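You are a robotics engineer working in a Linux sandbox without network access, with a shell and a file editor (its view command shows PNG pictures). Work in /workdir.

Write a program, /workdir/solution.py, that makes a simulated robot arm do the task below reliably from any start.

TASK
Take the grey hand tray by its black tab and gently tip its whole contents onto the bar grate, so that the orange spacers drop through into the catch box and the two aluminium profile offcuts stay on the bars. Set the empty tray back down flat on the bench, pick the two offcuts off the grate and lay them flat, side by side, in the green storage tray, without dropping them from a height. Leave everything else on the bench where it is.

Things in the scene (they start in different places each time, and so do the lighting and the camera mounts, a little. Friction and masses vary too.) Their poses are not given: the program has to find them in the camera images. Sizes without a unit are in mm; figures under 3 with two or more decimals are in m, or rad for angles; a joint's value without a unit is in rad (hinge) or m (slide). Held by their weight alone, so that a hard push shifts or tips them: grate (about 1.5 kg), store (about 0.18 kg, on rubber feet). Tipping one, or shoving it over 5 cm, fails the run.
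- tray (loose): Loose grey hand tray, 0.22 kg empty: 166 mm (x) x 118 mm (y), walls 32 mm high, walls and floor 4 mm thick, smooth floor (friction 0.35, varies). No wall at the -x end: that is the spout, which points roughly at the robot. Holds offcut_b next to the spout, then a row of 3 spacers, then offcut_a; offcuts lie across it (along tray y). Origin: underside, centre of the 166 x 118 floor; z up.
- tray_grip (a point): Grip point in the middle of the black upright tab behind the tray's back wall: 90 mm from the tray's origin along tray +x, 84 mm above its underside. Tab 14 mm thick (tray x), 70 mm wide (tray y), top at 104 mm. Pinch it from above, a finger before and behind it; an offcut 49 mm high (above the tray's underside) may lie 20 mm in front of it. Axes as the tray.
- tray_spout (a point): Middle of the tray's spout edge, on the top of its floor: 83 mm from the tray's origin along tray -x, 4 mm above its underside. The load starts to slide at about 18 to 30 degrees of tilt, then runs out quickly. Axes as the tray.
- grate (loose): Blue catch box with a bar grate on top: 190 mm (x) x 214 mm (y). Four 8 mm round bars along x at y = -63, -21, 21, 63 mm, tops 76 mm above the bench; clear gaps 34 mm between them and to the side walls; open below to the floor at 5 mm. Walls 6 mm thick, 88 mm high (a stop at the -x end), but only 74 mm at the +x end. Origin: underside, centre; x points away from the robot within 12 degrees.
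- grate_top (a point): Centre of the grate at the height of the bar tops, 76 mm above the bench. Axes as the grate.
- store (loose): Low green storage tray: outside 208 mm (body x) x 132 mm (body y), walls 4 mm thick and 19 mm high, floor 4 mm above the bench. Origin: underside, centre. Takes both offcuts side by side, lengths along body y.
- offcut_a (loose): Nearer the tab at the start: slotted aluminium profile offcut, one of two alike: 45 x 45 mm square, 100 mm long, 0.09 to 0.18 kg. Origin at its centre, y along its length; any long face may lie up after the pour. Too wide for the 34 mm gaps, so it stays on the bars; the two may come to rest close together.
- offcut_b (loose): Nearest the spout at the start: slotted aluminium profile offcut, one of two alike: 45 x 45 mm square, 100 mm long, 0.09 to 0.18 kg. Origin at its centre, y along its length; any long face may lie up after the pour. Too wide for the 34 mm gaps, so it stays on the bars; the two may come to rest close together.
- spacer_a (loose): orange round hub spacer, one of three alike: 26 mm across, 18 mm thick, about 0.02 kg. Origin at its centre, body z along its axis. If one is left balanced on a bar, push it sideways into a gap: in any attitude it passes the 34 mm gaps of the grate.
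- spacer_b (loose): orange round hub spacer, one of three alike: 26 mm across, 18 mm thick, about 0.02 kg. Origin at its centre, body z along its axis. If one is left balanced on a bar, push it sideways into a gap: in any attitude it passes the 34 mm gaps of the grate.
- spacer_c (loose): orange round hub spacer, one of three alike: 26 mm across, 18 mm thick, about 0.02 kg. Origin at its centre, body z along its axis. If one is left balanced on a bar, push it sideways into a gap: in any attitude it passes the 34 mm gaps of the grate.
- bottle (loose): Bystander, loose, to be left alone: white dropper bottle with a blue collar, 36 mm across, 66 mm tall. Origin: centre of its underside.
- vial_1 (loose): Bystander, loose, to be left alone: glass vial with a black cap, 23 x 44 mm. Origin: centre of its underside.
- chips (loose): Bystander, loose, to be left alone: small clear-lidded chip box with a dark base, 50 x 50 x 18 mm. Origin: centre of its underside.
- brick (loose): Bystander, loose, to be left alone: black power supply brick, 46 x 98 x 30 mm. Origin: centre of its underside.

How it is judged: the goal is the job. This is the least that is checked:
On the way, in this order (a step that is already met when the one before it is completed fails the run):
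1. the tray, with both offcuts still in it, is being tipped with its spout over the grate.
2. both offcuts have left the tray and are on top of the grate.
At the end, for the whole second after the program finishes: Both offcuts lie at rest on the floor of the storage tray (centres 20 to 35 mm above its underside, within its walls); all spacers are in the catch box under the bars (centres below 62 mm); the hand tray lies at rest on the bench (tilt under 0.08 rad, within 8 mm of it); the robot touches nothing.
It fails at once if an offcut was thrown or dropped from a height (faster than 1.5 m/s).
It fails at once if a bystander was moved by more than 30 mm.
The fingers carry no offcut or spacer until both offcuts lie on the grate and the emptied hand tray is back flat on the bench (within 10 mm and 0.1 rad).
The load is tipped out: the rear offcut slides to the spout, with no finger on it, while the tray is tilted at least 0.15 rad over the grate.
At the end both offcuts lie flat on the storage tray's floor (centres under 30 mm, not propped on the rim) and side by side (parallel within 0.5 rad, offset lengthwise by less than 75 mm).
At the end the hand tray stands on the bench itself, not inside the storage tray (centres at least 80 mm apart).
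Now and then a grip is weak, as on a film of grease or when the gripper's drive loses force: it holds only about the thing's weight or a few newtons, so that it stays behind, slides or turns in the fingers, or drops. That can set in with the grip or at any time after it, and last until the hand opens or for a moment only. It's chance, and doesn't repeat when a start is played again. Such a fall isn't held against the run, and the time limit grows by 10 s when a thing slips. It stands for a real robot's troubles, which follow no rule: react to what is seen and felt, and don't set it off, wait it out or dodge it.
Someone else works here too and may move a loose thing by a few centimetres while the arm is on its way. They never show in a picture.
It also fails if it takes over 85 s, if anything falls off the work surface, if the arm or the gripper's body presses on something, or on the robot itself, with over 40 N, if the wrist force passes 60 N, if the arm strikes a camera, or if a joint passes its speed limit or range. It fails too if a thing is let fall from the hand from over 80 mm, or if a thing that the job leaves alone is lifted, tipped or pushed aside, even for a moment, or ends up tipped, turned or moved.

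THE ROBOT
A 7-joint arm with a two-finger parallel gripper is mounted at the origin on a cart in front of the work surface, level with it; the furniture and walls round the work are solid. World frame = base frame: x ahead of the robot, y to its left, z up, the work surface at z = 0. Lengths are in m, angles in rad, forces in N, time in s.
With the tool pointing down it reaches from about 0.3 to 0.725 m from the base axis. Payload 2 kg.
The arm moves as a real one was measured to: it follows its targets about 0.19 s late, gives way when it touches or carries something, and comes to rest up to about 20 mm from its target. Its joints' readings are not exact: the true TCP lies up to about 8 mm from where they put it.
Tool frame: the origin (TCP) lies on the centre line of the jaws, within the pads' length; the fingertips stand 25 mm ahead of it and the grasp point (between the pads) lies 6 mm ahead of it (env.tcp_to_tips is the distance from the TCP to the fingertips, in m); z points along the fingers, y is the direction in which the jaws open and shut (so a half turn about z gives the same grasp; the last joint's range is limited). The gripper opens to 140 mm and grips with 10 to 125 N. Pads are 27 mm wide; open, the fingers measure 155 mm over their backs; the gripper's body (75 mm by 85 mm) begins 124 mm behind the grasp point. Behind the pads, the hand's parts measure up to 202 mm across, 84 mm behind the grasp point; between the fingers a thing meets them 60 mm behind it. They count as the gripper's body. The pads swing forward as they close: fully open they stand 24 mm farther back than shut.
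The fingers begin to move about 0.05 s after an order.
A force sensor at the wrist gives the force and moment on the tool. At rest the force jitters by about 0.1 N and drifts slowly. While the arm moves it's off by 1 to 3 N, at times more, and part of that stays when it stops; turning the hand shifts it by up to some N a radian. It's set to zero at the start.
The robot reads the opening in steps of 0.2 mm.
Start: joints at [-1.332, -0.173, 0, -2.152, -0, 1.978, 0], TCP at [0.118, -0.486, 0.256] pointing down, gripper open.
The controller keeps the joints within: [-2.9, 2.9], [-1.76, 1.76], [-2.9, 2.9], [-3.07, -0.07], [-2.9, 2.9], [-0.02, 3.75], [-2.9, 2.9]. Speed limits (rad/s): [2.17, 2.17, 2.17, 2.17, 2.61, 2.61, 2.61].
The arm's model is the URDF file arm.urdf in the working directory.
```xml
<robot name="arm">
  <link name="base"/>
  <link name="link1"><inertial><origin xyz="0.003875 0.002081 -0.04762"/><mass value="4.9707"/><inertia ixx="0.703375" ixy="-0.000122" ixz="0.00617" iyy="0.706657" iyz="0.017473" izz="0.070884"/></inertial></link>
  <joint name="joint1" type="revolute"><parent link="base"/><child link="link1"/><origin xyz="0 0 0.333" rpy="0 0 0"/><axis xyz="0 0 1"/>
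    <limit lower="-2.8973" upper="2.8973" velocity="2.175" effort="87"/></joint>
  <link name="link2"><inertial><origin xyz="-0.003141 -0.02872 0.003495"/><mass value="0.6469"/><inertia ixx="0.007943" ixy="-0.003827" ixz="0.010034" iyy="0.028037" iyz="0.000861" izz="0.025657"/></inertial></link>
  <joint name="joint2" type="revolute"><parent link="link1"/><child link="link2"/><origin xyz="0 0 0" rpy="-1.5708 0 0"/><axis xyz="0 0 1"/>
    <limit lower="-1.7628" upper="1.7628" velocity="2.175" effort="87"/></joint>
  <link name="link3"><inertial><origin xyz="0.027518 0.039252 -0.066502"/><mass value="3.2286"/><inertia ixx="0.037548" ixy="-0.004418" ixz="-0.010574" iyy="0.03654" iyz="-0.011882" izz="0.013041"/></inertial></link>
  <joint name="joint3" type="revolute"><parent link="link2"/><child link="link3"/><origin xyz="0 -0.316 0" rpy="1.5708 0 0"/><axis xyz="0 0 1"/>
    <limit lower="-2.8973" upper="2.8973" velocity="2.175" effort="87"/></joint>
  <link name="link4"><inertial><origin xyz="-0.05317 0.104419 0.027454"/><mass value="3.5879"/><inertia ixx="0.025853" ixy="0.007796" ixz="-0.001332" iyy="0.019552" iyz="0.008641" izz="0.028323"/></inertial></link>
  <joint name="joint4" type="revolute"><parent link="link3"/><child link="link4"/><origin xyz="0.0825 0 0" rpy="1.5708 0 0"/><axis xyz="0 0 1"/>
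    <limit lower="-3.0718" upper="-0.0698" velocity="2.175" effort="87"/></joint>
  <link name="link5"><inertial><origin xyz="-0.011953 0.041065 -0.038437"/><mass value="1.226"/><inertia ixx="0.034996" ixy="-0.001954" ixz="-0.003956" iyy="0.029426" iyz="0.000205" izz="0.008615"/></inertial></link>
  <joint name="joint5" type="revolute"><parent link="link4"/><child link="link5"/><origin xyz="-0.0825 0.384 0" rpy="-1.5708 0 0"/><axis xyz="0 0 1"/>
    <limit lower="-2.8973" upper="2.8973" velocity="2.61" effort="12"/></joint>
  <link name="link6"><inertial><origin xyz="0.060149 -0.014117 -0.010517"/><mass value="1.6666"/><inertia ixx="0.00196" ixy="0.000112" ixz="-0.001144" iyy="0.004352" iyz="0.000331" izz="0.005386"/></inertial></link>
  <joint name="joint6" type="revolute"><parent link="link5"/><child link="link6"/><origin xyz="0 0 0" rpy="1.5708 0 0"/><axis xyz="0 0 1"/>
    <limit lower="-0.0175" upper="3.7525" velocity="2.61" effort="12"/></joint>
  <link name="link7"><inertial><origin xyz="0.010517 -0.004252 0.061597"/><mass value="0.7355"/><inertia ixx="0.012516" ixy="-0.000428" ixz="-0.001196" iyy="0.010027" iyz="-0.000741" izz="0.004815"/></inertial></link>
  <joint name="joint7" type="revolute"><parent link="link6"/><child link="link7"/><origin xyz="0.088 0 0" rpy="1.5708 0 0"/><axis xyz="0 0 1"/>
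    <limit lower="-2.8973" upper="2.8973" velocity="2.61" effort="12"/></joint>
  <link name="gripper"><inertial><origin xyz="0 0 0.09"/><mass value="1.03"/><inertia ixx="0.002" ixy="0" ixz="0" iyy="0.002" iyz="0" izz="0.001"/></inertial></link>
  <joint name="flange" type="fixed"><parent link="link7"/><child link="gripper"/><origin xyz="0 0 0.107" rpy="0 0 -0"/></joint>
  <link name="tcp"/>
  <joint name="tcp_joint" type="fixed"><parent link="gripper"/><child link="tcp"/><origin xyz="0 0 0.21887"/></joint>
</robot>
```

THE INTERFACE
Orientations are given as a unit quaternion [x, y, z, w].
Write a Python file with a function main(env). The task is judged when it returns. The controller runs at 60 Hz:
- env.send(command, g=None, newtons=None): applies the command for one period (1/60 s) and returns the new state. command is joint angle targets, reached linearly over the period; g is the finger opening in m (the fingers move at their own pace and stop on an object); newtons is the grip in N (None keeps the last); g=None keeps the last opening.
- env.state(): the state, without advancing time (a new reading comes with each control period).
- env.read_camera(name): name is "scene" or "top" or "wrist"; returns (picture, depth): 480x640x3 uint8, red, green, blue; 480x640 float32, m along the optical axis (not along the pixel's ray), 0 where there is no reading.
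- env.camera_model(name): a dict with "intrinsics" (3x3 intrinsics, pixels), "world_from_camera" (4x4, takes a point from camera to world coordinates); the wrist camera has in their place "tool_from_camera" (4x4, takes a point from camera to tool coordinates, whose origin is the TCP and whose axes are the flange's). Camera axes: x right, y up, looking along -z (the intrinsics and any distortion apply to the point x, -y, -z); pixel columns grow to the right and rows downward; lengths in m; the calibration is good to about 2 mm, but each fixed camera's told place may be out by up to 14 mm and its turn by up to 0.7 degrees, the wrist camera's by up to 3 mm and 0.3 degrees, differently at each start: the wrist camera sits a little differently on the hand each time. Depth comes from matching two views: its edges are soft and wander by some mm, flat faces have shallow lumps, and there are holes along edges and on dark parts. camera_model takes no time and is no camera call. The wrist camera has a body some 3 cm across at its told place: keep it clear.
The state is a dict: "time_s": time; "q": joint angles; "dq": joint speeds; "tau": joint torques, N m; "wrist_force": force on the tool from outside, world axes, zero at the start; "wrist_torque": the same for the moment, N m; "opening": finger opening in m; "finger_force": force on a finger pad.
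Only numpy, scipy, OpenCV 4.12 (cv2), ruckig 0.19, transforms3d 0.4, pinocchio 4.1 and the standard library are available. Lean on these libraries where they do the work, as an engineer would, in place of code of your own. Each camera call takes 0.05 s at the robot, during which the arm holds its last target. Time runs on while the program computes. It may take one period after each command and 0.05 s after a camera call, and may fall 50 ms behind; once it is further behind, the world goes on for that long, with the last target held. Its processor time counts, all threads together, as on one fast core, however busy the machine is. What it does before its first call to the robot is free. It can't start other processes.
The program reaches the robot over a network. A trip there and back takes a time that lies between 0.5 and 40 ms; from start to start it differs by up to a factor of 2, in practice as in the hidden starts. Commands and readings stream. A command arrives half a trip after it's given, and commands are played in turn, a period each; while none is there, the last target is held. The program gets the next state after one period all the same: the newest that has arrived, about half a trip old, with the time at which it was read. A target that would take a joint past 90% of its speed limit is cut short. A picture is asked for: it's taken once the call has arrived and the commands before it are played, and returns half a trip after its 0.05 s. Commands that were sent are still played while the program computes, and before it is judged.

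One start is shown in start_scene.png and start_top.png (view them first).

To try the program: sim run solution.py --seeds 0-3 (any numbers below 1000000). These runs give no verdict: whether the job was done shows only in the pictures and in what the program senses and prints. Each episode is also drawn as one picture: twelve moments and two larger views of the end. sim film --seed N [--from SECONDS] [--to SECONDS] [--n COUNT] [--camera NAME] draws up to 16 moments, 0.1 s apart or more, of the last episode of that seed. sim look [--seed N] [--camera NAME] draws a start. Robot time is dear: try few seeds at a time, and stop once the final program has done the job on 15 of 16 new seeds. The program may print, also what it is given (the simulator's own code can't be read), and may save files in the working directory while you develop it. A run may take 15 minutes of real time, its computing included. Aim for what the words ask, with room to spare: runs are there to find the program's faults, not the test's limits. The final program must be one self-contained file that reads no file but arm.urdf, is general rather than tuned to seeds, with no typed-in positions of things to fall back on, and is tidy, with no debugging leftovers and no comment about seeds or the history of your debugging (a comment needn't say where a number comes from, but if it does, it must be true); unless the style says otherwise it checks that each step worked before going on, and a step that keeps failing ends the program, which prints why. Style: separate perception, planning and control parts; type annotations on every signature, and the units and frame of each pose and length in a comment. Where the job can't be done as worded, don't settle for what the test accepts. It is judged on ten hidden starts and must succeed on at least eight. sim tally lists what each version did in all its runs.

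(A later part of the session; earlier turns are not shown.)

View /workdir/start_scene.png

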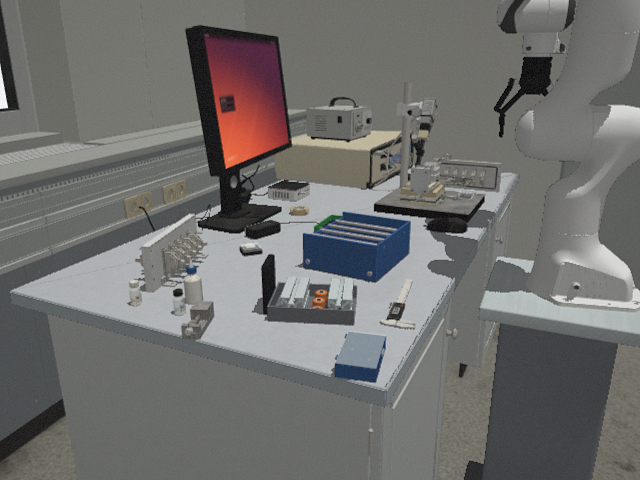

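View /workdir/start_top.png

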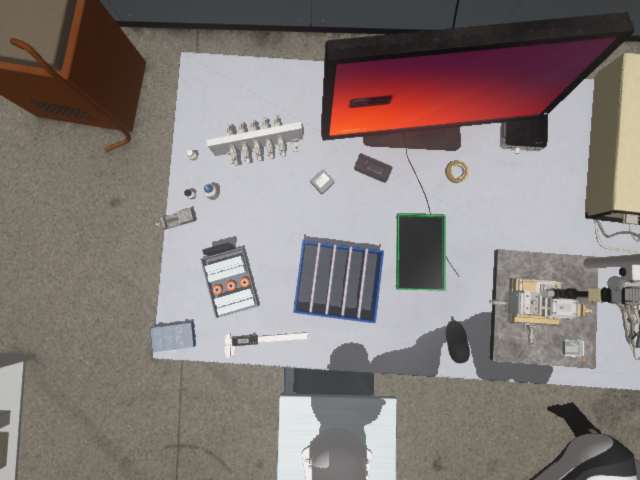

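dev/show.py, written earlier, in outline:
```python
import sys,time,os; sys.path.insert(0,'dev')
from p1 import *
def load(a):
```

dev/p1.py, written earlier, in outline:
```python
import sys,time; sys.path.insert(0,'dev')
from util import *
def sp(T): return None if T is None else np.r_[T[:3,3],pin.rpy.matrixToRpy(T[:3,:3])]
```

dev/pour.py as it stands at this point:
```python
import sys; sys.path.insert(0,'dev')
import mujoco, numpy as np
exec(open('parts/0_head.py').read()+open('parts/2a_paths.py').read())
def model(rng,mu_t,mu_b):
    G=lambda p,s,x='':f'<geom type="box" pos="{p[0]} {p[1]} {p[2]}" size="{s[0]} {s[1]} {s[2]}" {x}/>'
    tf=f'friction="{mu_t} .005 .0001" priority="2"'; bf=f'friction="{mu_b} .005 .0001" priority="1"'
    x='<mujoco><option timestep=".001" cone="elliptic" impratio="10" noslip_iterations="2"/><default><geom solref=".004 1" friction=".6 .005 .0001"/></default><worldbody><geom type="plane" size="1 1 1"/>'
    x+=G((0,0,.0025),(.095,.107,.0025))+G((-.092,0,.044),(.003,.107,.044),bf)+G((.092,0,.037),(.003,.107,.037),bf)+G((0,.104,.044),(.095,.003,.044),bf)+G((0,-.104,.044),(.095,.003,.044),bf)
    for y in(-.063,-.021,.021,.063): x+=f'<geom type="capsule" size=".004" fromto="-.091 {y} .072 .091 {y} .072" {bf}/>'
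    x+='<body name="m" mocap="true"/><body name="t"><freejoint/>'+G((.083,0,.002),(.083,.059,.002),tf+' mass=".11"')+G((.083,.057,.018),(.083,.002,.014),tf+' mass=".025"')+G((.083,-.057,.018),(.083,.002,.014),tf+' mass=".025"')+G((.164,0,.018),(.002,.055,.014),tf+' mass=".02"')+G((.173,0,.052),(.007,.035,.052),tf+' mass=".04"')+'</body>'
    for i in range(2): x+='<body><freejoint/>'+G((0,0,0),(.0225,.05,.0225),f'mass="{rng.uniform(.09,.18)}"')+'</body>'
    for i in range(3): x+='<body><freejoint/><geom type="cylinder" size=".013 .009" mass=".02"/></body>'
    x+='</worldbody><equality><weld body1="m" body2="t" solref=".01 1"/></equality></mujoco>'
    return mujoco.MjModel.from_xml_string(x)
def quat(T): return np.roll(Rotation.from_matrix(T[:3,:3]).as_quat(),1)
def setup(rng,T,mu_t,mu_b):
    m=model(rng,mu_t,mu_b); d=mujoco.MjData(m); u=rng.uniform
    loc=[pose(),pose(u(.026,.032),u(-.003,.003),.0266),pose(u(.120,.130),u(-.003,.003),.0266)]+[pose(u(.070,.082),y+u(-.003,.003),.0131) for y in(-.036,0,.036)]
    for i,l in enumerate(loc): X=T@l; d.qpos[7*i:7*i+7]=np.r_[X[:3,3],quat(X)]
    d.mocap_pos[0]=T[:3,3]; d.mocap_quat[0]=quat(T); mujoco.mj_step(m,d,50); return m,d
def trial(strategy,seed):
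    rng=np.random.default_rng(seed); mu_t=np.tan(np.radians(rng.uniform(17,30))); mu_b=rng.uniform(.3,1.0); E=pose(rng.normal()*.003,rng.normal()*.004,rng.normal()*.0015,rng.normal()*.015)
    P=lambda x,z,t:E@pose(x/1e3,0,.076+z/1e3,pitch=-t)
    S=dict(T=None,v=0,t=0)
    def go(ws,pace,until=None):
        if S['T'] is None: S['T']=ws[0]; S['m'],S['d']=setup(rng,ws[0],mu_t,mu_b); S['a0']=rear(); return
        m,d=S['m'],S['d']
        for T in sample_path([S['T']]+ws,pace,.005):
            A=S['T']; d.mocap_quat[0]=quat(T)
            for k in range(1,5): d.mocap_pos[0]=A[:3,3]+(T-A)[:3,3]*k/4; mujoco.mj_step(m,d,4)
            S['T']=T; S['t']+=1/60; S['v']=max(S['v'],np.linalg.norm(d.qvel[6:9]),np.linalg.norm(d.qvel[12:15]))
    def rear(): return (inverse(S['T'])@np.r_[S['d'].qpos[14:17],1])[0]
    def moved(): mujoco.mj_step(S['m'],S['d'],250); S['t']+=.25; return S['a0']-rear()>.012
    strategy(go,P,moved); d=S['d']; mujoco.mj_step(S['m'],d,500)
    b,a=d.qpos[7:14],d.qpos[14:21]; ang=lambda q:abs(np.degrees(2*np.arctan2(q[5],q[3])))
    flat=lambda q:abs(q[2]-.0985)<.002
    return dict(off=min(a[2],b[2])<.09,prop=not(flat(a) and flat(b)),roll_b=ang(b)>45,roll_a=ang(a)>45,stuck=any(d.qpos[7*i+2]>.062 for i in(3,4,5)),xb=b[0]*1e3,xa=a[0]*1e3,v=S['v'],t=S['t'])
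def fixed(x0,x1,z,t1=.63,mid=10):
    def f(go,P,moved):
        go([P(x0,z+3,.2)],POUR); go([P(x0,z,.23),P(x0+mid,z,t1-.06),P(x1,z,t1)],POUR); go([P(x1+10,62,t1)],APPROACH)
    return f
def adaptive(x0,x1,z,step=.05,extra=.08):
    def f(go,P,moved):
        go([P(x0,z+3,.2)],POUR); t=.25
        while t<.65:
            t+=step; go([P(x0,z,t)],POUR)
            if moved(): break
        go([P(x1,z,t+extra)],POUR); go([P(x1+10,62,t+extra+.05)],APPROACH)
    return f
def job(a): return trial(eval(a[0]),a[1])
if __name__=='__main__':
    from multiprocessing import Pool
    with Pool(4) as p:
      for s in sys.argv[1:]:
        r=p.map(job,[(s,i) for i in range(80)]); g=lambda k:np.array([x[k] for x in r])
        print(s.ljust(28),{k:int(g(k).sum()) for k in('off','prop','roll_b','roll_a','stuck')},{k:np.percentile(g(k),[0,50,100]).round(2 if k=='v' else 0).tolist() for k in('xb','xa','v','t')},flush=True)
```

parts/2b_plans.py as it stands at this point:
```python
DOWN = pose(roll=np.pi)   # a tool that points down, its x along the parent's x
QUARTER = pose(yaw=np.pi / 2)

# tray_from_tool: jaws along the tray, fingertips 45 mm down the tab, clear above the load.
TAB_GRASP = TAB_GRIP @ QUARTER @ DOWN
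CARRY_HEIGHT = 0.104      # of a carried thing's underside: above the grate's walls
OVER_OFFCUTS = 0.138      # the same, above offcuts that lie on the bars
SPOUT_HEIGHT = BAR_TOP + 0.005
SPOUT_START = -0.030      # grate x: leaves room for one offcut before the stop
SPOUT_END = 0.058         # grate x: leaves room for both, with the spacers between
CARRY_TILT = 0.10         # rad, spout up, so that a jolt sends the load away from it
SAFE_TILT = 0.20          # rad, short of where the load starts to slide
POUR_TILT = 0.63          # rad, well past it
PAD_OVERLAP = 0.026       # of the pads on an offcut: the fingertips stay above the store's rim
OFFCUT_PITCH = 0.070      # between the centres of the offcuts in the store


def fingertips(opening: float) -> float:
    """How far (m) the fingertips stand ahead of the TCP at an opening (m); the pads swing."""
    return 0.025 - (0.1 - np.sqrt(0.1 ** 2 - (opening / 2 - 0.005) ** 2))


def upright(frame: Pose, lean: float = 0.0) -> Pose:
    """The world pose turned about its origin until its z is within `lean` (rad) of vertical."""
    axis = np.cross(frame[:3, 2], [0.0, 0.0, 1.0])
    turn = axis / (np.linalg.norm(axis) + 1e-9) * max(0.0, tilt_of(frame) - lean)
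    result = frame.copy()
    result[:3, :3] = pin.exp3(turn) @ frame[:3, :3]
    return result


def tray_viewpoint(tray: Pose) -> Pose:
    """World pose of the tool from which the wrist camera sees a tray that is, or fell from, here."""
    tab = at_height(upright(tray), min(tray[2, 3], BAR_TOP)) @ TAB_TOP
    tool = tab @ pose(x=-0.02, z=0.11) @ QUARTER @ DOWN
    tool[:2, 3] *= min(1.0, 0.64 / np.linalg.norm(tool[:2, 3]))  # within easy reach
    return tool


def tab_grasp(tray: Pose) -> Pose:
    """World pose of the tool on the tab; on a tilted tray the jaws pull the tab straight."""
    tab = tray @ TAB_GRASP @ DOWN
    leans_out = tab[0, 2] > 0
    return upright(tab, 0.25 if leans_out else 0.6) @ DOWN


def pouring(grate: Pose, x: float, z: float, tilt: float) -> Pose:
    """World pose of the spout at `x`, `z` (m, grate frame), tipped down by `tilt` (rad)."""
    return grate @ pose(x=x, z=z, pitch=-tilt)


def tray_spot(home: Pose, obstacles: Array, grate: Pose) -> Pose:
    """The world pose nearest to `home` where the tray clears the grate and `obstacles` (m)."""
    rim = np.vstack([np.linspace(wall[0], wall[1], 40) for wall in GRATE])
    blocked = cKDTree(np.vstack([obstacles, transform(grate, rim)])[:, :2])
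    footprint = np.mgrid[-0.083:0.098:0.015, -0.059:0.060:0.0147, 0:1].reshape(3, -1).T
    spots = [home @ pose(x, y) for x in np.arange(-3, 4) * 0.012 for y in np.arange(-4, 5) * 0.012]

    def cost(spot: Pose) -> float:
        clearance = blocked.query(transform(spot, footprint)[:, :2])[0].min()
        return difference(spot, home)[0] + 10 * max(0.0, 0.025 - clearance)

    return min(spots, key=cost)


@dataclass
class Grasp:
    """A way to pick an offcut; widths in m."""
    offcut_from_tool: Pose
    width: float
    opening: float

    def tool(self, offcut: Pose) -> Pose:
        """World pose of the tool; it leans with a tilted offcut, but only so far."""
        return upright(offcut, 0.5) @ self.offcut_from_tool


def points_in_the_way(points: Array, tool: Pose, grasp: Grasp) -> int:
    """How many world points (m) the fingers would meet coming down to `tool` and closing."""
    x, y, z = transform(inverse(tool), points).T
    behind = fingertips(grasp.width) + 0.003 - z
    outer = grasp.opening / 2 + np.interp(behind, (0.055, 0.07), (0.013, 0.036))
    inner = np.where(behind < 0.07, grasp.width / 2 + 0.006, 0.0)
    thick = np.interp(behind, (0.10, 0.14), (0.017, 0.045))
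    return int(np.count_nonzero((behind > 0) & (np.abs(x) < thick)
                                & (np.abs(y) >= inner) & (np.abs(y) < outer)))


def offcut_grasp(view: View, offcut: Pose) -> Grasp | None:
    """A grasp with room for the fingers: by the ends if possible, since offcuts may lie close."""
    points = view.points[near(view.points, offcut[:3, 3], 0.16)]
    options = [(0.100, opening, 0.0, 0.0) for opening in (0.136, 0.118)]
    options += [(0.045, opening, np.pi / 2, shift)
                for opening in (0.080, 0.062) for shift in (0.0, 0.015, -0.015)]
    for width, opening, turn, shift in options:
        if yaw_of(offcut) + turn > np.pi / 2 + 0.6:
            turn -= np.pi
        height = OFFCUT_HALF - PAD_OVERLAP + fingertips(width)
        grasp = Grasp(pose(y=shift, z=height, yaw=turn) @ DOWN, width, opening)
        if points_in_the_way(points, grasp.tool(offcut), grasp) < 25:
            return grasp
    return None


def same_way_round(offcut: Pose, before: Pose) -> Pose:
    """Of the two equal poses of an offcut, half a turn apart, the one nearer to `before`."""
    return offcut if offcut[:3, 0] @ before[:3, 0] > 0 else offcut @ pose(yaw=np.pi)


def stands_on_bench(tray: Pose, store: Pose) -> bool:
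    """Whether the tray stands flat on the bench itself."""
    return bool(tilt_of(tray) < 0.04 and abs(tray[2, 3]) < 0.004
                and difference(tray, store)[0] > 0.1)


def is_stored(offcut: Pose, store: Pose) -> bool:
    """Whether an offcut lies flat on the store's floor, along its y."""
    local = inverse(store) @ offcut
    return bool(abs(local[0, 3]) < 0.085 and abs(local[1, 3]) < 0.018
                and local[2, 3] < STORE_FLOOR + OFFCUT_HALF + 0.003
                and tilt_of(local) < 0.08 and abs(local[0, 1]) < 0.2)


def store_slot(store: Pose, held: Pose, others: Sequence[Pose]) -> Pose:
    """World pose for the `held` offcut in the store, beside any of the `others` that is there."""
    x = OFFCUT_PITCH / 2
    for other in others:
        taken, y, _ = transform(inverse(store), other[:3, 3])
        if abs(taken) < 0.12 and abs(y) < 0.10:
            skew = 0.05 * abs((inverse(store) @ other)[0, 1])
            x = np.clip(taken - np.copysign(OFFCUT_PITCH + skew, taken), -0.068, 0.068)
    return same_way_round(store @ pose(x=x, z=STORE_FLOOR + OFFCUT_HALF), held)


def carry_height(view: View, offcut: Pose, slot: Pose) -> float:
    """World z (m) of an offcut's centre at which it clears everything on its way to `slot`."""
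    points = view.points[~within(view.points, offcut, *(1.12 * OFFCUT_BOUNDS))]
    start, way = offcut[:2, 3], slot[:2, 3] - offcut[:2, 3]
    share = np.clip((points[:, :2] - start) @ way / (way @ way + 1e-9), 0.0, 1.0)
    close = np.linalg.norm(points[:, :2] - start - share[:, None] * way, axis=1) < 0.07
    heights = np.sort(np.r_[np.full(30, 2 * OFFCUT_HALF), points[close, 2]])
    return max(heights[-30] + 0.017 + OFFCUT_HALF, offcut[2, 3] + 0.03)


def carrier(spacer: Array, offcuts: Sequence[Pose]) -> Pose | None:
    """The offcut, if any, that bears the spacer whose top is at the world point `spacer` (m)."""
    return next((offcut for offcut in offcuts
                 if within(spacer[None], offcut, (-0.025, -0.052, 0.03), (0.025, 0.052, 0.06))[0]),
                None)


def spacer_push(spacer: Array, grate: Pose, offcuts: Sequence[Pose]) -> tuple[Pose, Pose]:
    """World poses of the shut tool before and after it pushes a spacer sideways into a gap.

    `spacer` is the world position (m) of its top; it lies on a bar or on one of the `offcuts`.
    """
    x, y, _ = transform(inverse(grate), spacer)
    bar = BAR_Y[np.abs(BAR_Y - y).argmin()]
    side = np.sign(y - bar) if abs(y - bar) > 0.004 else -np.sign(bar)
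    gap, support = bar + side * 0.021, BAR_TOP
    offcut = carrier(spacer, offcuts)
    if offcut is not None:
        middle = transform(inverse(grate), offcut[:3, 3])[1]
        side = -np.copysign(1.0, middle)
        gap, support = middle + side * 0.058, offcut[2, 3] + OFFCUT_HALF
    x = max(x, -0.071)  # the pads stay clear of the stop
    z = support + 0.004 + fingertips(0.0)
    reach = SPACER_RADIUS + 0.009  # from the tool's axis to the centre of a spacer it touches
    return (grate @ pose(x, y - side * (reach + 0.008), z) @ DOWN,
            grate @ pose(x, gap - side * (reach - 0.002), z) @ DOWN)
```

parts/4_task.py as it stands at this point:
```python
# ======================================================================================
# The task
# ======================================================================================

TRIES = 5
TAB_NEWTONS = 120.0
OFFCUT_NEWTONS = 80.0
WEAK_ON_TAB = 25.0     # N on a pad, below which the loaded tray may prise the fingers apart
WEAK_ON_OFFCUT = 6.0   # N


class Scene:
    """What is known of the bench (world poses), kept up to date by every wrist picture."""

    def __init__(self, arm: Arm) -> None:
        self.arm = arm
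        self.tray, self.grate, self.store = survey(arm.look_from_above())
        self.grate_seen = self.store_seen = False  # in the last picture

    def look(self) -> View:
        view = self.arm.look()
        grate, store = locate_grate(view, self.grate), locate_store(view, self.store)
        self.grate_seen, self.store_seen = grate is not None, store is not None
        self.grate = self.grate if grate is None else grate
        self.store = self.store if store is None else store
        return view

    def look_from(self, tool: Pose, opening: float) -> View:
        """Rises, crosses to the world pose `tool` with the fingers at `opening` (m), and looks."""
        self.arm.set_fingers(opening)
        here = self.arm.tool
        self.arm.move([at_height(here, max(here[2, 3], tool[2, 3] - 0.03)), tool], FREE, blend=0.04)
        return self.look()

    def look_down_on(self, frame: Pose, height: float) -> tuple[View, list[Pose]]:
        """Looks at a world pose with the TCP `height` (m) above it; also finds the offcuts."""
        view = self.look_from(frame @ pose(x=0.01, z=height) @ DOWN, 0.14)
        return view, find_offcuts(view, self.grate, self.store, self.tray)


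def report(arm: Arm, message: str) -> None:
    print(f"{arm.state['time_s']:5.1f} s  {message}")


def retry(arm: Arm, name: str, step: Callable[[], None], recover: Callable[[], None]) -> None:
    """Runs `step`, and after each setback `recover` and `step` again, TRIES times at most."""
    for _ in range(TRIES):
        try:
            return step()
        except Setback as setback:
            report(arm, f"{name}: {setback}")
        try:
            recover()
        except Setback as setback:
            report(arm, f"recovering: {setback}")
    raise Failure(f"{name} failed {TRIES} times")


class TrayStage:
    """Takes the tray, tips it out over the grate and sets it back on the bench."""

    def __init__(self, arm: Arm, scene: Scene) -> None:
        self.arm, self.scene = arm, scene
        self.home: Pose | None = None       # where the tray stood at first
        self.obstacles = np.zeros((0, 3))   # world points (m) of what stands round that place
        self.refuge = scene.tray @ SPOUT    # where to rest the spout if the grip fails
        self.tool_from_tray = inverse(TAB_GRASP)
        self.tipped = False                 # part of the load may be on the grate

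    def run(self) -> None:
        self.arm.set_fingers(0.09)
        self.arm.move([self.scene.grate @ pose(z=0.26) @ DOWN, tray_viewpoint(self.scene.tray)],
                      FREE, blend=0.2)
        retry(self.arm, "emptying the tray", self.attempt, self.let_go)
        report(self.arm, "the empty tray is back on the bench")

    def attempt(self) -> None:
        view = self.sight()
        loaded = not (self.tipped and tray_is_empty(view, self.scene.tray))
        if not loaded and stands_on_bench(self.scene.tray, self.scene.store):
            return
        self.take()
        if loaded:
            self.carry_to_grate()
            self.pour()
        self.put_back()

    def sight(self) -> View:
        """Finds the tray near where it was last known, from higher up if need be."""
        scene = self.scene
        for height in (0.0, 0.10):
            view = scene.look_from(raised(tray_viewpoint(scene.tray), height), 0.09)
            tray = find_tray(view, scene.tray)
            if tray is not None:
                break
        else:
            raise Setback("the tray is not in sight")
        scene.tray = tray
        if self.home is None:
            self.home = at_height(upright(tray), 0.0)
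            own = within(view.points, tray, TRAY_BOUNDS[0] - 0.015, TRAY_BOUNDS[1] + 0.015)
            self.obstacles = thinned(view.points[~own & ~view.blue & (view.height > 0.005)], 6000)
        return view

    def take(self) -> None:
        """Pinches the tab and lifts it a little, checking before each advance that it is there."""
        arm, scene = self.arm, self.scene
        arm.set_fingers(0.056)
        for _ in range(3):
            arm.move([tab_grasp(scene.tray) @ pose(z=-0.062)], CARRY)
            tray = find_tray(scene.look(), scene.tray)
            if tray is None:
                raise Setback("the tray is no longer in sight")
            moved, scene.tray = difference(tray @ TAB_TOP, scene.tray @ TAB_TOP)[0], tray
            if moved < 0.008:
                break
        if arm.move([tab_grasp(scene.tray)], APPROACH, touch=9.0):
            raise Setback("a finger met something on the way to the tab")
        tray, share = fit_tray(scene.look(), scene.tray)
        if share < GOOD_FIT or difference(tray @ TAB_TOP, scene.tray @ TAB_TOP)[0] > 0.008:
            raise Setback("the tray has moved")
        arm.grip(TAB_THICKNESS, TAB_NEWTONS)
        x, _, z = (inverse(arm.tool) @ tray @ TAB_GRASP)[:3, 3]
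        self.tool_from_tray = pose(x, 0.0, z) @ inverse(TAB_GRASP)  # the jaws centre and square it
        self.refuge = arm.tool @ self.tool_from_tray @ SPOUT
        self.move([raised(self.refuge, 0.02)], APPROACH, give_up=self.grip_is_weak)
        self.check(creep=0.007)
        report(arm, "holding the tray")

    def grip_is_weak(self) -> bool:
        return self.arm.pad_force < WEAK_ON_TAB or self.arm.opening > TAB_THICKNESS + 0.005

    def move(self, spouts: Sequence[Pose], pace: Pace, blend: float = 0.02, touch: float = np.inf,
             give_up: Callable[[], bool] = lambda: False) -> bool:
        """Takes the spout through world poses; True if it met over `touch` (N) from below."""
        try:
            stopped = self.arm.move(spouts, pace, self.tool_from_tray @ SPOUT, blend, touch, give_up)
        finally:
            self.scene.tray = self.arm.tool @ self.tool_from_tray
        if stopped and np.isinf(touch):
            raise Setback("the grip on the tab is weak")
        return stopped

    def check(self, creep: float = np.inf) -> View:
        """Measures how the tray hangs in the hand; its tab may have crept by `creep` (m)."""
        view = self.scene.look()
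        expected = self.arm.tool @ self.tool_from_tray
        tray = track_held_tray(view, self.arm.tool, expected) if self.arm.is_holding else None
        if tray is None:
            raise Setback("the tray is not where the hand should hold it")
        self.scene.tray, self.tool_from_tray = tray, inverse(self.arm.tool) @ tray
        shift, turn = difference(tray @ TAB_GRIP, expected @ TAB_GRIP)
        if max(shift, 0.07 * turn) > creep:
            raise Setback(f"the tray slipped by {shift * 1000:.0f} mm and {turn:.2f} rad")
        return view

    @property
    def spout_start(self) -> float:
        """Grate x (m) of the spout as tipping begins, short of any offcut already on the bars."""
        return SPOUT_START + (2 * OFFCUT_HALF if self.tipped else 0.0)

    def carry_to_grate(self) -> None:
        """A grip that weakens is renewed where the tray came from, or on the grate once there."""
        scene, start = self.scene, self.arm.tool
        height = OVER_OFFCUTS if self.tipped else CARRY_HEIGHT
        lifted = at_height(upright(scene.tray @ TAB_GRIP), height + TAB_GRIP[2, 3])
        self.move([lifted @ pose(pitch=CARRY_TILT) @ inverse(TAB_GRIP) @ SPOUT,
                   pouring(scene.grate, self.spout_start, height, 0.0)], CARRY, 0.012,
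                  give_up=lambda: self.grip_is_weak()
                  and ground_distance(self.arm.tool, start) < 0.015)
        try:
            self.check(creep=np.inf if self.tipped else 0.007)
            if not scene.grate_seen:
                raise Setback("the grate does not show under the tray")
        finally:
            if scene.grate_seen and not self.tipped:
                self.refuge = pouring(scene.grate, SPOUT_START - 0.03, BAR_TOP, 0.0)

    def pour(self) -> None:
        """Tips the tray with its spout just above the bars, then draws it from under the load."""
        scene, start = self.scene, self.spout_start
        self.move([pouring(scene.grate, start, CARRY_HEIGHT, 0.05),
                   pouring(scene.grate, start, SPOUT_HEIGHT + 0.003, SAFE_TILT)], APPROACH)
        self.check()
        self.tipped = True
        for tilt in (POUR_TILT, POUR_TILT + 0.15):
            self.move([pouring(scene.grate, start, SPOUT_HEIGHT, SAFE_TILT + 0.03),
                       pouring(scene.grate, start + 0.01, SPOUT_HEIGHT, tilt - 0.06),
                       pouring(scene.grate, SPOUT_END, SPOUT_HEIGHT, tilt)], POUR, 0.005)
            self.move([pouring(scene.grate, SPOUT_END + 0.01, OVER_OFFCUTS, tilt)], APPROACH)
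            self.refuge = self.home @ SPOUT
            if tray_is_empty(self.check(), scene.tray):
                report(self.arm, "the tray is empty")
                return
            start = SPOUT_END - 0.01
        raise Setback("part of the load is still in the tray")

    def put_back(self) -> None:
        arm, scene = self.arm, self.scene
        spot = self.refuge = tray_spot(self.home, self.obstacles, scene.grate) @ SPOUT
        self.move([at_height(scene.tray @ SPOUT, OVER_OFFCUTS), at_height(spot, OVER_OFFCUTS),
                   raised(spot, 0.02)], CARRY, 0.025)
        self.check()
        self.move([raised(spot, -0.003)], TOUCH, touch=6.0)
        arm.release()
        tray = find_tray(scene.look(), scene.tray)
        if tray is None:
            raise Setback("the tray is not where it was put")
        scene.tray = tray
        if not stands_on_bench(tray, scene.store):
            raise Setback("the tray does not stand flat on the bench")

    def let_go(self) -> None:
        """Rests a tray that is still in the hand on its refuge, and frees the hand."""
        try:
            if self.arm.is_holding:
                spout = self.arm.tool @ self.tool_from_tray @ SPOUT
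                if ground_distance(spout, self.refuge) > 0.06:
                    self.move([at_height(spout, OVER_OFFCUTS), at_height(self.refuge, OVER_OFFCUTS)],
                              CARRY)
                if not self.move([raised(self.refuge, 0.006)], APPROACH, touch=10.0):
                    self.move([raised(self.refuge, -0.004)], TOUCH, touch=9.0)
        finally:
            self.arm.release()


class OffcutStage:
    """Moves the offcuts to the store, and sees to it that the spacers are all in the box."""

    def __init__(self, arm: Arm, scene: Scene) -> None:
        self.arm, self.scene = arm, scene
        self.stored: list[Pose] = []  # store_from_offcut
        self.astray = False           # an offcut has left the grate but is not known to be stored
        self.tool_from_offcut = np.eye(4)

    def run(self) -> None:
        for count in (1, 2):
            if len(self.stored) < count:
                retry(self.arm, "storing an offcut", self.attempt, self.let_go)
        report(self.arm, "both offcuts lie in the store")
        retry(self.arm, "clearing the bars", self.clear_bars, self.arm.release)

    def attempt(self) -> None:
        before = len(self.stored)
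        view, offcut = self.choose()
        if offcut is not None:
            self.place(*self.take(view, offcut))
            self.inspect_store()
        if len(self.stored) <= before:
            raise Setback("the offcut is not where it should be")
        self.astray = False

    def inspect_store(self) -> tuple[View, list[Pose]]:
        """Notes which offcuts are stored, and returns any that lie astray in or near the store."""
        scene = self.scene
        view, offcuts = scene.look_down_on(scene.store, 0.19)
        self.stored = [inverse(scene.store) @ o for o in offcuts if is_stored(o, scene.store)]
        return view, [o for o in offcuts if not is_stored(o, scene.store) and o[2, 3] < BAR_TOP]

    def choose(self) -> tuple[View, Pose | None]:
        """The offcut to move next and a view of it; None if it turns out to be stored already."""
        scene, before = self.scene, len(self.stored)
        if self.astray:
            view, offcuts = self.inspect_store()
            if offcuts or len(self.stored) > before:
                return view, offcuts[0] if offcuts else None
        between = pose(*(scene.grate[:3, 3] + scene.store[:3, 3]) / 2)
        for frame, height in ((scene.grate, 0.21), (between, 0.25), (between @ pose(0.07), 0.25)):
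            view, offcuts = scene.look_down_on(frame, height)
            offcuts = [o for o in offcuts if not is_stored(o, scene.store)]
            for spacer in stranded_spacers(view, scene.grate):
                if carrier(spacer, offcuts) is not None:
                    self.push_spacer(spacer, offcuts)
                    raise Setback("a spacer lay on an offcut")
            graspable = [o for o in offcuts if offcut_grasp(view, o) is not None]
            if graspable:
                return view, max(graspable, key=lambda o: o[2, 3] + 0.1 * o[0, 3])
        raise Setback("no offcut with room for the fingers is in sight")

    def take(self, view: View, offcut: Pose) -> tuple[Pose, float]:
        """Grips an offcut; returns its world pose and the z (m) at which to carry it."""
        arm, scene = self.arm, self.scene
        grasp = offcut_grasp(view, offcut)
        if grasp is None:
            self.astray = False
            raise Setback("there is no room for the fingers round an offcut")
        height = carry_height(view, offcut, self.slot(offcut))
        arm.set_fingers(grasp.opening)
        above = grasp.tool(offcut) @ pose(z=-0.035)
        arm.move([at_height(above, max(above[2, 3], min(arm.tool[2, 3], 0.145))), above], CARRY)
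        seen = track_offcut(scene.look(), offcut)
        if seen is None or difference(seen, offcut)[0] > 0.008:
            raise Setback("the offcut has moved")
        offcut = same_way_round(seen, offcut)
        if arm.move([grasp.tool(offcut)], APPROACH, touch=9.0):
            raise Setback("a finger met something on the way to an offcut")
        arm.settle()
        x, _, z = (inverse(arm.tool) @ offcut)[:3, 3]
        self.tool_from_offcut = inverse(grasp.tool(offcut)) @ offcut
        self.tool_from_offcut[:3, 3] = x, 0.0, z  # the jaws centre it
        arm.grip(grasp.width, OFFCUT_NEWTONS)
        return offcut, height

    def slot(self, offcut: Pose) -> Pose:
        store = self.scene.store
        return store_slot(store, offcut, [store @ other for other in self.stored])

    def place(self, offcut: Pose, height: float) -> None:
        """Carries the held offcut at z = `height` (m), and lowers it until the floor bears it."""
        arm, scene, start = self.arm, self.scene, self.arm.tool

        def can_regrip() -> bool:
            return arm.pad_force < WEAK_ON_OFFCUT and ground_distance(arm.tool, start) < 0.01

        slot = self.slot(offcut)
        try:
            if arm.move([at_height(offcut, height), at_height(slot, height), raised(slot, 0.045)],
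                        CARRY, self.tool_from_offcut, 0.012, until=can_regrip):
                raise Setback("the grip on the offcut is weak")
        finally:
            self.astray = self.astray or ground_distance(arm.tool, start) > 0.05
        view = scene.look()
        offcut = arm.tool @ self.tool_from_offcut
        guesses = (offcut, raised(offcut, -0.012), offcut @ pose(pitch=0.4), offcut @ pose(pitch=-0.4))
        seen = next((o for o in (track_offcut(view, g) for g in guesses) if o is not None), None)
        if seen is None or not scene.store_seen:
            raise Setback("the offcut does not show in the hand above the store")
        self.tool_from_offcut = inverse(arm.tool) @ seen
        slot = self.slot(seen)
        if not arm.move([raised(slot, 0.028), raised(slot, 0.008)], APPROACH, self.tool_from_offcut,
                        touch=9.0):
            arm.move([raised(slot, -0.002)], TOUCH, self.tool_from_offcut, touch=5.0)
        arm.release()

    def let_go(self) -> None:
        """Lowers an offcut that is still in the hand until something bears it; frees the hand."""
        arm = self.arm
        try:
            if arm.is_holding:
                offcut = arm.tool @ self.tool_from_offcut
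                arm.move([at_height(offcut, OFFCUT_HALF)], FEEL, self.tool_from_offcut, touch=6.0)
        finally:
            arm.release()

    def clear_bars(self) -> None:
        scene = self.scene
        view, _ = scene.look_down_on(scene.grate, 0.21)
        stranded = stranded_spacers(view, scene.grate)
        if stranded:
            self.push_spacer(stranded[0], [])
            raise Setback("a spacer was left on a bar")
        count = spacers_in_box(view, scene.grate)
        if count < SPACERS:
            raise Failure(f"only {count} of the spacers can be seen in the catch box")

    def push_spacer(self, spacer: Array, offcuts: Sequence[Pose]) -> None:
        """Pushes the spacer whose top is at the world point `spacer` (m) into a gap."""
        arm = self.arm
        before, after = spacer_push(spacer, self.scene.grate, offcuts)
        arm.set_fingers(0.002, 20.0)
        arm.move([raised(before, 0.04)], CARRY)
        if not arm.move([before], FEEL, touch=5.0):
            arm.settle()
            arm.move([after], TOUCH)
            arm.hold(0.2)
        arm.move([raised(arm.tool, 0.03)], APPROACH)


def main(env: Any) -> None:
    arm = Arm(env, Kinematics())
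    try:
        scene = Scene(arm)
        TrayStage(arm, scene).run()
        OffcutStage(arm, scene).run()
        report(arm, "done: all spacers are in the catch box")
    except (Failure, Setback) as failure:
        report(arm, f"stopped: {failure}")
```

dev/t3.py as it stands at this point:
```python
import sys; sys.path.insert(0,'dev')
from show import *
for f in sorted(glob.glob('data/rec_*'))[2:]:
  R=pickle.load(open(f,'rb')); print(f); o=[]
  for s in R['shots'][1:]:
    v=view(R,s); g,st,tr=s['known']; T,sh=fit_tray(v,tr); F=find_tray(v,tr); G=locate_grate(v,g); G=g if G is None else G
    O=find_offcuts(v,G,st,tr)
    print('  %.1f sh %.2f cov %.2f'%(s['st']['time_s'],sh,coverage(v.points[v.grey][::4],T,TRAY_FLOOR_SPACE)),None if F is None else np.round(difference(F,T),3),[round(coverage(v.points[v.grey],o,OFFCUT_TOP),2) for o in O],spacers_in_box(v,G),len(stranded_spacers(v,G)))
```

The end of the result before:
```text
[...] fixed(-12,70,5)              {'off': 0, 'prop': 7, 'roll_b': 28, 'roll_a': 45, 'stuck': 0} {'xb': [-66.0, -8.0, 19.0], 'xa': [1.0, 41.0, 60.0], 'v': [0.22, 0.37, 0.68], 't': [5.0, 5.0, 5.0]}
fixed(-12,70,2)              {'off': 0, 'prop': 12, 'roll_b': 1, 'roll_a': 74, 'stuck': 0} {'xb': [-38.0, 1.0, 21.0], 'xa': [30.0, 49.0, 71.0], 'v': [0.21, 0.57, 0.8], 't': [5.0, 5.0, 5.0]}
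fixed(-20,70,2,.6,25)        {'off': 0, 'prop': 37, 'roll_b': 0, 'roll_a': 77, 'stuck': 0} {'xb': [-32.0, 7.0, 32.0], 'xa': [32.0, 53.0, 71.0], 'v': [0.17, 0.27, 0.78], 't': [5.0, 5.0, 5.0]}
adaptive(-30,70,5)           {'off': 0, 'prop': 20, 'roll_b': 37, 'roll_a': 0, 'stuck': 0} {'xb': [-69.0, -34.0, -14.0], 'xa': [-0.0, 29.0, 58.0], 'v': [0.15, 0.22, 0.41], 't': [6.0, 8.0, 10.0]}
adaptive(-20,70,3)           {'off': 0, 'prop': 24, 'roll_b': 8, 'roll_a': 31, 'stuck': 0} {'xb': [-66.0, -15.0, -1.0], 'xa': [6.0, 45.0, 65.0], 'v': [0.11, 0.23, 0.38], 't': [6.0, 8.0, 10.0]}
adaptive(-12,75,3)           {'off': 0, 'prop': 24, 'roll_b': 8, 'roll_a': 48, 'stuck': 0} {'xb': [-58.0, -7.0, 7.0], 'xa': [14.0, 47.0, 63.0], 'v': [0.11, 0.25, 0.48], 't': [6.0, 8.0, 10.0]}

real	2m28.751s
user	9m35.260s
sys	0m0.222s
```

```bash
cd /workdir; sed -i 's/def trial(strategy,seed):/def trial(strategy,seed,mb=(.3,1.),mt=(17,30)):/; s/rng.uniform(17,30)/rng.uniform(*mt)/; s/mu_b=rng.uniform(.3,1.0)/mu_b=rng.uniform(*mb)/; s/def job(a): return trial(eval(a\[0\]),a\[1\])/def job(a): return trial(eval(a[0]),*a[1:])/' dev/pour.py; cat > dev/pour2.py <<'E'
from pour import *
from multiprocessing import Pool
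with Pool(4) as p:
  for mb in (.12,.2,.3,.4,.5):
    r=p.map(job,[("fixed(-30,58,5)",i,(mb,mb),(17,24)) for i in range(12)])
    print(mb,[(int(x['xb']),int(x['xa']),'P'*int(x['prop'])+'b'*int(x['roll_b'])+'a'*int(x['roll_a'])) for x in r])
E
OMP_NUM_THREADS=1 python dev/pour2.py; sim film --seed 5 --from 12.7 --to 14.2 --n 16 --camera scene
```

```text
0.12 [(-66, -8, ''), (-66, -6, ''), (-66, -7, ''), (-66, -10, ''), (-66, -7, ''), (-66, -6, ''), (-66, -7, ''), (-66, -7, ''), (-66, -12, ''), (-66, -6, ''), (-66, -5, ''), (-66, -10, '')]
0.2 [(-66, -3, ''), (-66, -3, ''), (-73, -4, 'Pb'), (-66, -2, ''), (-56, 8, ''), (-66, -2, 'b'), (-66, -3, ''), (-66, -3, ''), (-66, -5, ''), (-66, -2, 'b'), (-66, -2, ''), (-66, -3, '')]
0.3 [(-59, 7, ''), (-46, 19, ''), (-72, -1, 'Pb'), (-58, 6, ''), (-25, 43, ''), (-66, 0, 'b'), (-70, 0, 'Pb'), (-66, 0, ''), (-60, 7, ''), (-71, 1, 'Pb'), (-56, 10, ''), (-66, 0, '')]
0.4 [(-38, 31, ''), (-33, 34, ''), (-69, 4, 'Pb'), (-42, 26, ''), (-17, 35, 'Pa'), (-66, 2, 'b'), (-68, 4, 'Pb'), (-66, 0, ''), (-41, 29, ''), (-68, 5, 'Pb'), (-39, 30, ''), (-53, 15, '')]
0.5 [(-27, 42, ''), (-27, 42, ''), (-67, 7, 'Pb'), (-33, 35, ''), (-13, 32, 'a'), (-66, 4, 'b'), (-66, 8, 'Pb'), (-51, 19, ''), (-29, 49, ''), (-66, 9, 'Pb'), (-30, 40, ''), (-36, 34, '')]
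picture: /workdir/pics/part_2_5.png
```

```bash
cd /workdir; sed -i 's/\[(s,i) for i in range(80)\]/[(s,i,(.18,.4),(17,29)) for i in range(60)]/; s/rng.normal()\*.0015,/rng.normal()*.0015+.001,/' dev/pour.py; time OMP_NUM_THREADS=1 python dev/pour.py "fixed(-30,58,5)" "fixed(-30,58,2)" "fixed(-15,65,5)" "fixed(-15,65,2)" "fixed(-5,70,5)" "fixed(-5,70,3)" "fixed(-15,70,3,.58)" "fixed(-10,72,3,.58,5)" "adaptive(-15,70,3)"
```

```text
fixed(-30,58,5)              {'off': 0, 'prop': 5, 'roll_b': 27, 'roll_a': 2, 'stuck': 0} {'xb': [-74.0, -66.0, -18.0], 'xa': [-5.0, 4.0, 42.0], 'v': [0.25, 0.31, 0.45], 't': [5.0, 5.0, 5.0]}
fixed(-30,58,2)              {'off': 0, 'prop': 6, 'roll_b': 2, 'roll_a': 8, 'stuck': 0} {'xb': [-68.0, -50.0, -12.0], 'xa': [-4.0, 19.0, 44.0], 'v': [0.22, 0.27, 0.35], 't': [5.0, 5.0, 5.0]}
fixed(-15,65,5)              {'off': 0, 'prop': 3, 'roll_b': 27, 'roll_a': 5, 'stuck': 0} {'xb': [-67.0, -56.0, -3.0], 'xa': [-12.0, 12.0, 49.0], 'v': [0.25, 0.32, 0.5], 't': [5.0, 5.0, 5.0]}
fixed(-15,65,2)              {'off': 0, 'prop': 5, 'roll_b': 2, 'roll_a': 15, 'stuck': 0} {'xb': [-66.0, -35.0, 1.0], 'xa': [-5.0, 32.0, 58.0], 'v': [0.23, 0.28, 0.62], 't': [5.0, 5.0, 5.0]}
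fixed(-5,70,5)               {'off': 0, 'prop': 4, 'roll_b': 26, 'roll_a': 8, 'stuck': 0} {'xb': [-67.0, -46.0, 5.0], 'xa': [-7.0, 22.0, 58.0], 'v': [0.25, 0.32, 0.61], 't': [5.0, 5.0, 5.0]}
fixed(-5,70,3)               {'off': 0, 'prop': 6, 'roll_b': 7, 'roll_a': 16, 'stuck': 0} {'xb': [-66.0, -30.0, 7.0], 'xa': [-4.0, 36.0, 60.0], 'v': [0.24, 0.29, 0.6], 't': [5.0, 5.0, 5.0]}
fixed(-15,70,3,.58)          {'off': 0, 'prop': 7, 'roll_b': 4, 'roll_a': 20, 'stuck': 0} {'xb': [-67.0, -25.0, 18.0], 'xa': [-5.0, 36.0, 67.0], 'v': [0.16, 0.28, 0.58], 't': [5.0, 5.0, 5.0]}
fixed(-10,72,3,.58,5)        {'off': 0, 'prop': 5, 'roll_b': 3, 'roll_a': 19, 'stuck': 0} {'xb': [-67.0, -25.0, 19.0], 'xa': [-7.0, 37.0, 61.0], 'v': [0.18, 0.29, 0.65], 't': [5.0, 5.0, 5.0]}
adaptive(-15,70,3)           {'off': 0, 'prop': 5, 'roll_b': 13, 'roll_a': 5, 'stuck': 0} {'xb': [-67.0, -23.0, -8.0], 'xa': [-7.0, 40.0, 56.0], 'v': [0.13, 0.22, 0.39], 't': [5.0, 8.0, 10.0]}

real	1m46.022s
user	6m20.504s
sys	0m0.188s
```

```bash
cd /workdir; python - <<'E'
s=open('dev/pour.py').read()
s=s.replace("prop=not(flat(a) and flat(b)),","prop=not flat(b),prop_a=not flat(a),").replace("'off','prop',","'off','prop','prop_a',")
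s=s.replace("def job(","""def adapt2(x0,x1,z,extra):
    def f(go,P,moved):
        go([P(x0,z+3,.2)],POUR)
        for t in (.38,.46,.54,.62):
            go([P(x0,z,t)],POUR)
            if moved(): break
        go([P(x1,z,t+extra)],POUR); go([P(x1+10,62,.6)],APPROACH)
    return f
def job(""").replace("range(60)","range(64)")
open('dev/pour.py','w').write(s)
E
time OMP_NUM_THREADS=1 python dev/pour.py "fixed(-20,70,3,.63,0)" "fixed(-25,70,2,.63,0)" "fixed(-20,80,3,.63,0)" "adapt2(-20,70,3,.05)" "adapt2(-20,75,2,.05)" "adapt2(-25,75,2,.08)"
```

```text
fixed(-20,70,3,.63,0)        {'off': 0, 'prop': 1, 'prop_a': 0, 'roll_b': 7, 'roll_a': 0, 'stuck': 0} {'xb': [-74.0, -51.0, -10.0], 'xa': [-5.0, 15.0, 59.0], 'v': [0.24, 0.28, 0.39], 't': [5.0, 5.0, 5.0]}
fixed(-25,70,2,.63,0)        {'off': 0, 'prop': 0, 'prop_a': 1, 'roll_b': 1, 'roll_a': 1, 'stuck': 0} {'xb': [-67.0, -52.0, -13.0], 'xa': [-11.0, 16.0, 57.0], 'v': [0.23, 0.27, 0.33], 't': [6.0, 6.0, 6.0]}
fixed(-20,80,3,.63,0)        {'off': 0, 'prop': 1, 'prop_a': 0, 'roll_b': 6, 'roll_a': 0, 'stuck': 0} {'xb': [-74.0, -50.0, -9.0], 'xa': [-5.0, 16.0, 58.0], 'v': [0.23, 0.28, 0.4], 't': [6.0, 6.0, 6.0]}
adapt2(-20,70,3,.05)         {'off': 0, 'prop': 0, 'prop_a': 0, 'roll_b': 10, 'roll_a': 0, 'stuck': 0} {'xb': [-67.0, -32.0, -11.0], 'xa': [-5.0, 31.0, 58.0], 'v': [0.13, 0.23, 0.33], 't': [5.0, 6.0, 7.0]}
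adapt2(-20,75,2,.05)         {'off': 0, 'prop': 0, 'prop_a': 0, 'roll_b': 3, 'roll_a': 0, 'stuck': 0} {'xb': [-66.0, -27.0, -9.0], 'xa': [-2.0, 38.0, 60.0], 'v': [0.11, 0.22, 0.33], 't': [5.0, 6.0, 8.0]}
adapt2(-25,75,2,.08)         {'off': 0, 'prop': 0, 'prop_a': 0, 'roll_b': 3, 'roll_a': 0, 'stuck': 0} {'xb': [-67.0, -33.0, -15.0], 'xa': [-7.0, 32.0, 53.0], 'v': [0.11, 0.2, 0.33], 't': [5.0, 6.0, 8.0]}

real	1m28.365s
user	5m33.847s
sys	0m0.235s
```

```bash
cd /workdir; cat > dev/drop.py <<'E'
from pour import *
def one(a):
    tilt,h,w,seed=a; rng=np.random.default_rng(seed); T=pose(0,.4,h)@pose(.173,0,.084)@pose(pitch=tilt)@pose(-.173,0,-.084)
    m,d=setup(rng,T,rng.uniform(.3,.45),.3); d.eq_active[0]=0
    for i in range(6): d.qvel[6*i+2]=w*(d.qpos[7*i]+(.1 if i==0 and False else 0)-.173); d.qvel[6*i+4]=-w
    d.qvel[3]=rng.normal()*.2
    mujoco.mj_step(m,d,900); R=Rotation.from_quat(np.roll(d.qpos[3:7],-1)); L=[R.inv().apply(d.qpos[7*i:7*i+3]-d.qpos[:3])[0] for i in range(1,6)]
    return min(L)>0.002,L[0]
from multiprocessing import Pool
with Pool(4) as p:
  for h in (.06,.104):
   for w in (0,1.5):
    print(h,w,[(t,sum(x[0] for x in r),int(1e3*np.median([x[1] for x in r]))) for t in (-.05,0,.05,.1,.2) for r in [p.map(one,[(t,h,w,s) for s in range(16)])]])
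E
OMP_NUM_THREADS=1 python dev/drop.py
```

```text
0.06 0 [(-0.05, np.int64(16), 31), (0, np.int64(16), 28), (0.05, np.int64(16), 24), (0.1, np.int64(16), 22), (0.2, np.int64(16), 17)]
0.06 1.5 [(-0.05, np.int64(16), 31), (0, np.int64(16), 34), (0.05, np.int64(16), 36), (0.1, np.int64(16), 34), (0.2, np.int64(16), 32)]
0.104 0 [(-0.05, np.int64(16), 31), (0, np.int64(16), 29), (0.05, np.int64(16), 25), (0.1, np.int64(15), 17), (0.2, np.int64(10), 10)]
0.104 1.5 [(-0.05, np.int64(16), 32), (0, np.int64(16), 36), (0.05, np.int64(16), 38), (0.1, np.int64(16), 40), (0.2, np.int64(16), 30)]
```

```bash
cd /workdir; python - <<'E'
def sub(p,a,b):
    s=open(p).read(); assert a in s,(p,a); open(p,'w').write(s.replace(a,b))
p='parts/2b_plans.py'
sub(p,'''SPOUT_HEIGHT = BAR_TOP + 0.005
SPOUT_START = -0.030      # grate x: leaves room for one offcut before the stop
SPOUT_END = 0.058         # grate x: leaves room for both, with the spacers between
CARRY_TILT = 0.10         # rad, spout up, so that a jolt sends the load away from it
''','''SPOUT_HEIGHT = BAR_TOP + 0.002  # low, so that the offcuts slide off without rolling over
SPOUT_START = -0.020      # grate x: leaves room for one offcut before the stop
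SPOUT_END = 0.070         # grate x: leaves room for both, with the spacers between
''')
p='parts/4_task.py'
sub(p,'''        lifted = at_height(upright(scene.tray @ TAB_GRIP), height + TAB_GRIP[2, 3])
        self.move([lifted @ pose(pitch=CARRY_TILT) @ inverse(TAB_GRIP) @ SPOUT,
''','''        self.move([at_height(upright(scene.tray @ SPOUT), height),
''')
sub(p,'SPOUT_HEIGHT + 0.003, SAFE_TILT','SPOUT_HEIGHT + 0.005, SAFE_TILT')
sub(p,'pouring(scene.grate, start + 0.01, SPOUT_HEIGHT, tilt - 0.06)','pouring(scene.grate, start, SPOUT_HEIGHT, tilt - 0.06)')
sub(p,'pouring(scene.grate, SPOUT_END + 0.01, OVER_OFFCUTS, tilt)','pouring(scene.grate, SPOUT_END + 0.005, OVER_OFFCUTS, tilt)')
sub(p,'raised(slot, 0.045)]','raised(slot, HOVER)]')
sub(p,'''        if not arm.move([raised(slot, 0.028), raised(slot, 0.008)], APPROACH, self.tool_from_offcut,
                        touch=9.0):''','''        if not arm.move([raised(slot, HOVER - 0.005), raised(slot, 0.008)], APPROACH,
                        self.tool_from_offcut, touch=9.0):''')
sub('parts/2b_plans.py','OFFCUT_PITCH =','HOVER = 0.057             # above its place in the store, an offcut clears the other one\nOFFCUT_PITCH =')
sub(p,'''        view = self.sight()
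        loaded = not (self.tipped and tray_is_empty(view, self.scene.tray))
        if not loaded and stands_on_bench(self.scene.tray, self.scene.store):
            return
''','''        scene, first = self.scene, self.home is None
        view = self.sight()
        loaded = not (self.tipped and tray_is_empty(view, scene.tray))
        if stands_on_bench(scene.tray, scene.store):
            if not loaded:
                return
            if not (first or self.tipped or tray_holds_both_offcuts(view, scene.tray)):
                raise Failure("an offcut fell out of the tray before it could be tipped")
''')
p='parts/1b_perception.py'
sub(p,'''CELL = ''','''def tray_holds_both_offcuts(view: View, tray: Pose) -> bool:
    """Whether more of the tray is filled to the height of an offcut than one alone could fill."""
    return coverage(view.points, tray, box((-110, 79), (-55, 55), (35, 70))) > 0.38


CELL = ''')
E
cat > dev/t6.py <<'E'
import sys; sys.path.insert(0,'dev')
from show import *
for f in sorted(glob.glob('data/rec_*'))[1:]:
  R=load(f); o=[]
  for s in R['shots'][1:]:
    if .085<s['st']['opening']<.095:
      v=view(R,s); T=find_tray(v,s['known'][2]); o.append(T is not None and (round(coverage(v.points,T,box((-110, 79), (-55, 55), (35, 70))),2),int(within(v.points,T,(-0.078, -0.047, 0.013), (0.070, 0.047, 0.055)).sum())))
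  print(f,o)
_fit=fit
import p1
for f in ('9216578847','9216716873','9216583914','9216584079'):
  R=load(f); s=[s for s in R['shots'][1:] if s['st']['opening']>.139][0]; v=view(R,s); g,st,tr=s['known']; G=locate_grate(v,g)
  for o in find_offcuts(v,G,st,tr):
    pts=v.points[v.grey]; pts=pts[within(pts,o,(-0.023, -0.055, 0.0), (0.023, 0.055, 0.028))]
    print(f,sp(inverse(G)@o),round(coverage(v.points[v.grey],o,OFFCUT_TOP),2),fit(OFFCUT,pts,o,v.camera,False,(.002,))[1],sp(inverse(G)@track_offcut(v,o)) if track_offcut(v,o) is not None else None)
E
python dev/t6.py
```

```text
data/rec_9215808377.pkl [(0.6, 8894)]
data/rec_9215850876.pkl [(0.63, 9567), (0.62, 5658)]
data/rec_9215913033.pkl [(0.6, 8669)]
data/rec_9215920086.pkl [(0.66, 9297)]
data/rec_9215921366.pkl [(0.61, 9131)]
data/rec_9216578847.pkl [(0.61, 9442)]
data/rec_9216583914.pkl [(0.62, 9056)]
data/rec_9216584079.pkl [(0.63, 9465)]
data/rec_9216585496.pkl [(0.64, 9456)]
data/rec_9216716873.pkl [(0.53, 8482), (0.61, 8395), (0.6, 8608)]
data/rec_9216797553.pkl [(0.61, 8968), (0.6, 6068), (0.6, 7399), (0.6, 5773), (0.59, 7363)]
data/rec_9216938275.pkl [(0.58, 9827), (0.33, 2952)]
data/rec_9217403806.pkl [(0.55, 8249), (0.6, 8586)]
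data/rec_9217533592.pkl [(0.6, 8406), (0.32, 2790)]
data/rec_9217646990.pkl [(0.59, 8641), (0.5, 6123), (0.6, 8357)]
9216578847 [-0.0742  0.0007  0.1056  0.0003  0.459  -0.0015] 1.0 0.9428571428571428 [-0.0742  0.0012  0.1056  0.0001  0.4585 -0.0036]
9216578847 [-0.0932  0.0034  0.1149 -0.1289  0.4371 -0.2843] 0.72 0.7185714285714285 [-0.0866  0.0052  0.1117 -0.1923  0.4077 -0.4433]
9216578847 [-0.0005 -0.0011  0.0986 -0.0014 -0.0023 -0.0009] 1.0 0.9128571428571428 [-0.0006 -0.0024  0.0986  0.0005  0.0017 -0.0015]
9216716873 [-0.0735 -0.0009  0.1049  0.0057  0.4751  0.0039] 1.0 0.9414285714285714 [-0.0735 -0.0011  0.105   0.0033  0.4755  0.0045]
9216716873 [-0.0759  0.0004  0.106  -0.0129  0.4764 -0.0357] 1.0 0.9542857142857143 [-0.0735 -0.0029  0.1049  0.0043  0.4781  0.0047]
9216716873 [ 0.0005 -0.0046  0.098   0.0018  0.0058  0.0037] 1.0 0.9214285714285714 [ 0.0005 -0.0036  0.0979 -0.0014  0.005   0.0019]
9216583914 [-0.0036 -0.0037  0.0976  0.0028  0.0038 -0.002 ] 1.0 0.9357142857142857 [-0.0036 -0.0041  0.0976  0.003   0.0039 -0.0023]
9216583914 [-0.0717 -0.001   0.1043  0.0027  0.4226  0.005 ] 1.0 0.9485714285714286 [-0.0717 -0.0031  0.1043  0.0025  0.4254  0.0031]
9216584079 [-0.0709 -0.0021  0.1045  0.0021  0.402   0.0063] 1.0 0.9471428571428572 [-0.071  -0.0026  0.1045 -0.0026  0.3997  0.0044]
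9216584079 [ 0.0005 -0.0024  0.0982 -0.0006  0.0091 -0.0089] 1.0 0.9271428571428572 [ 0.0006 -0.0018  0.0982  0.0008  0.0062 -0.0087]
```

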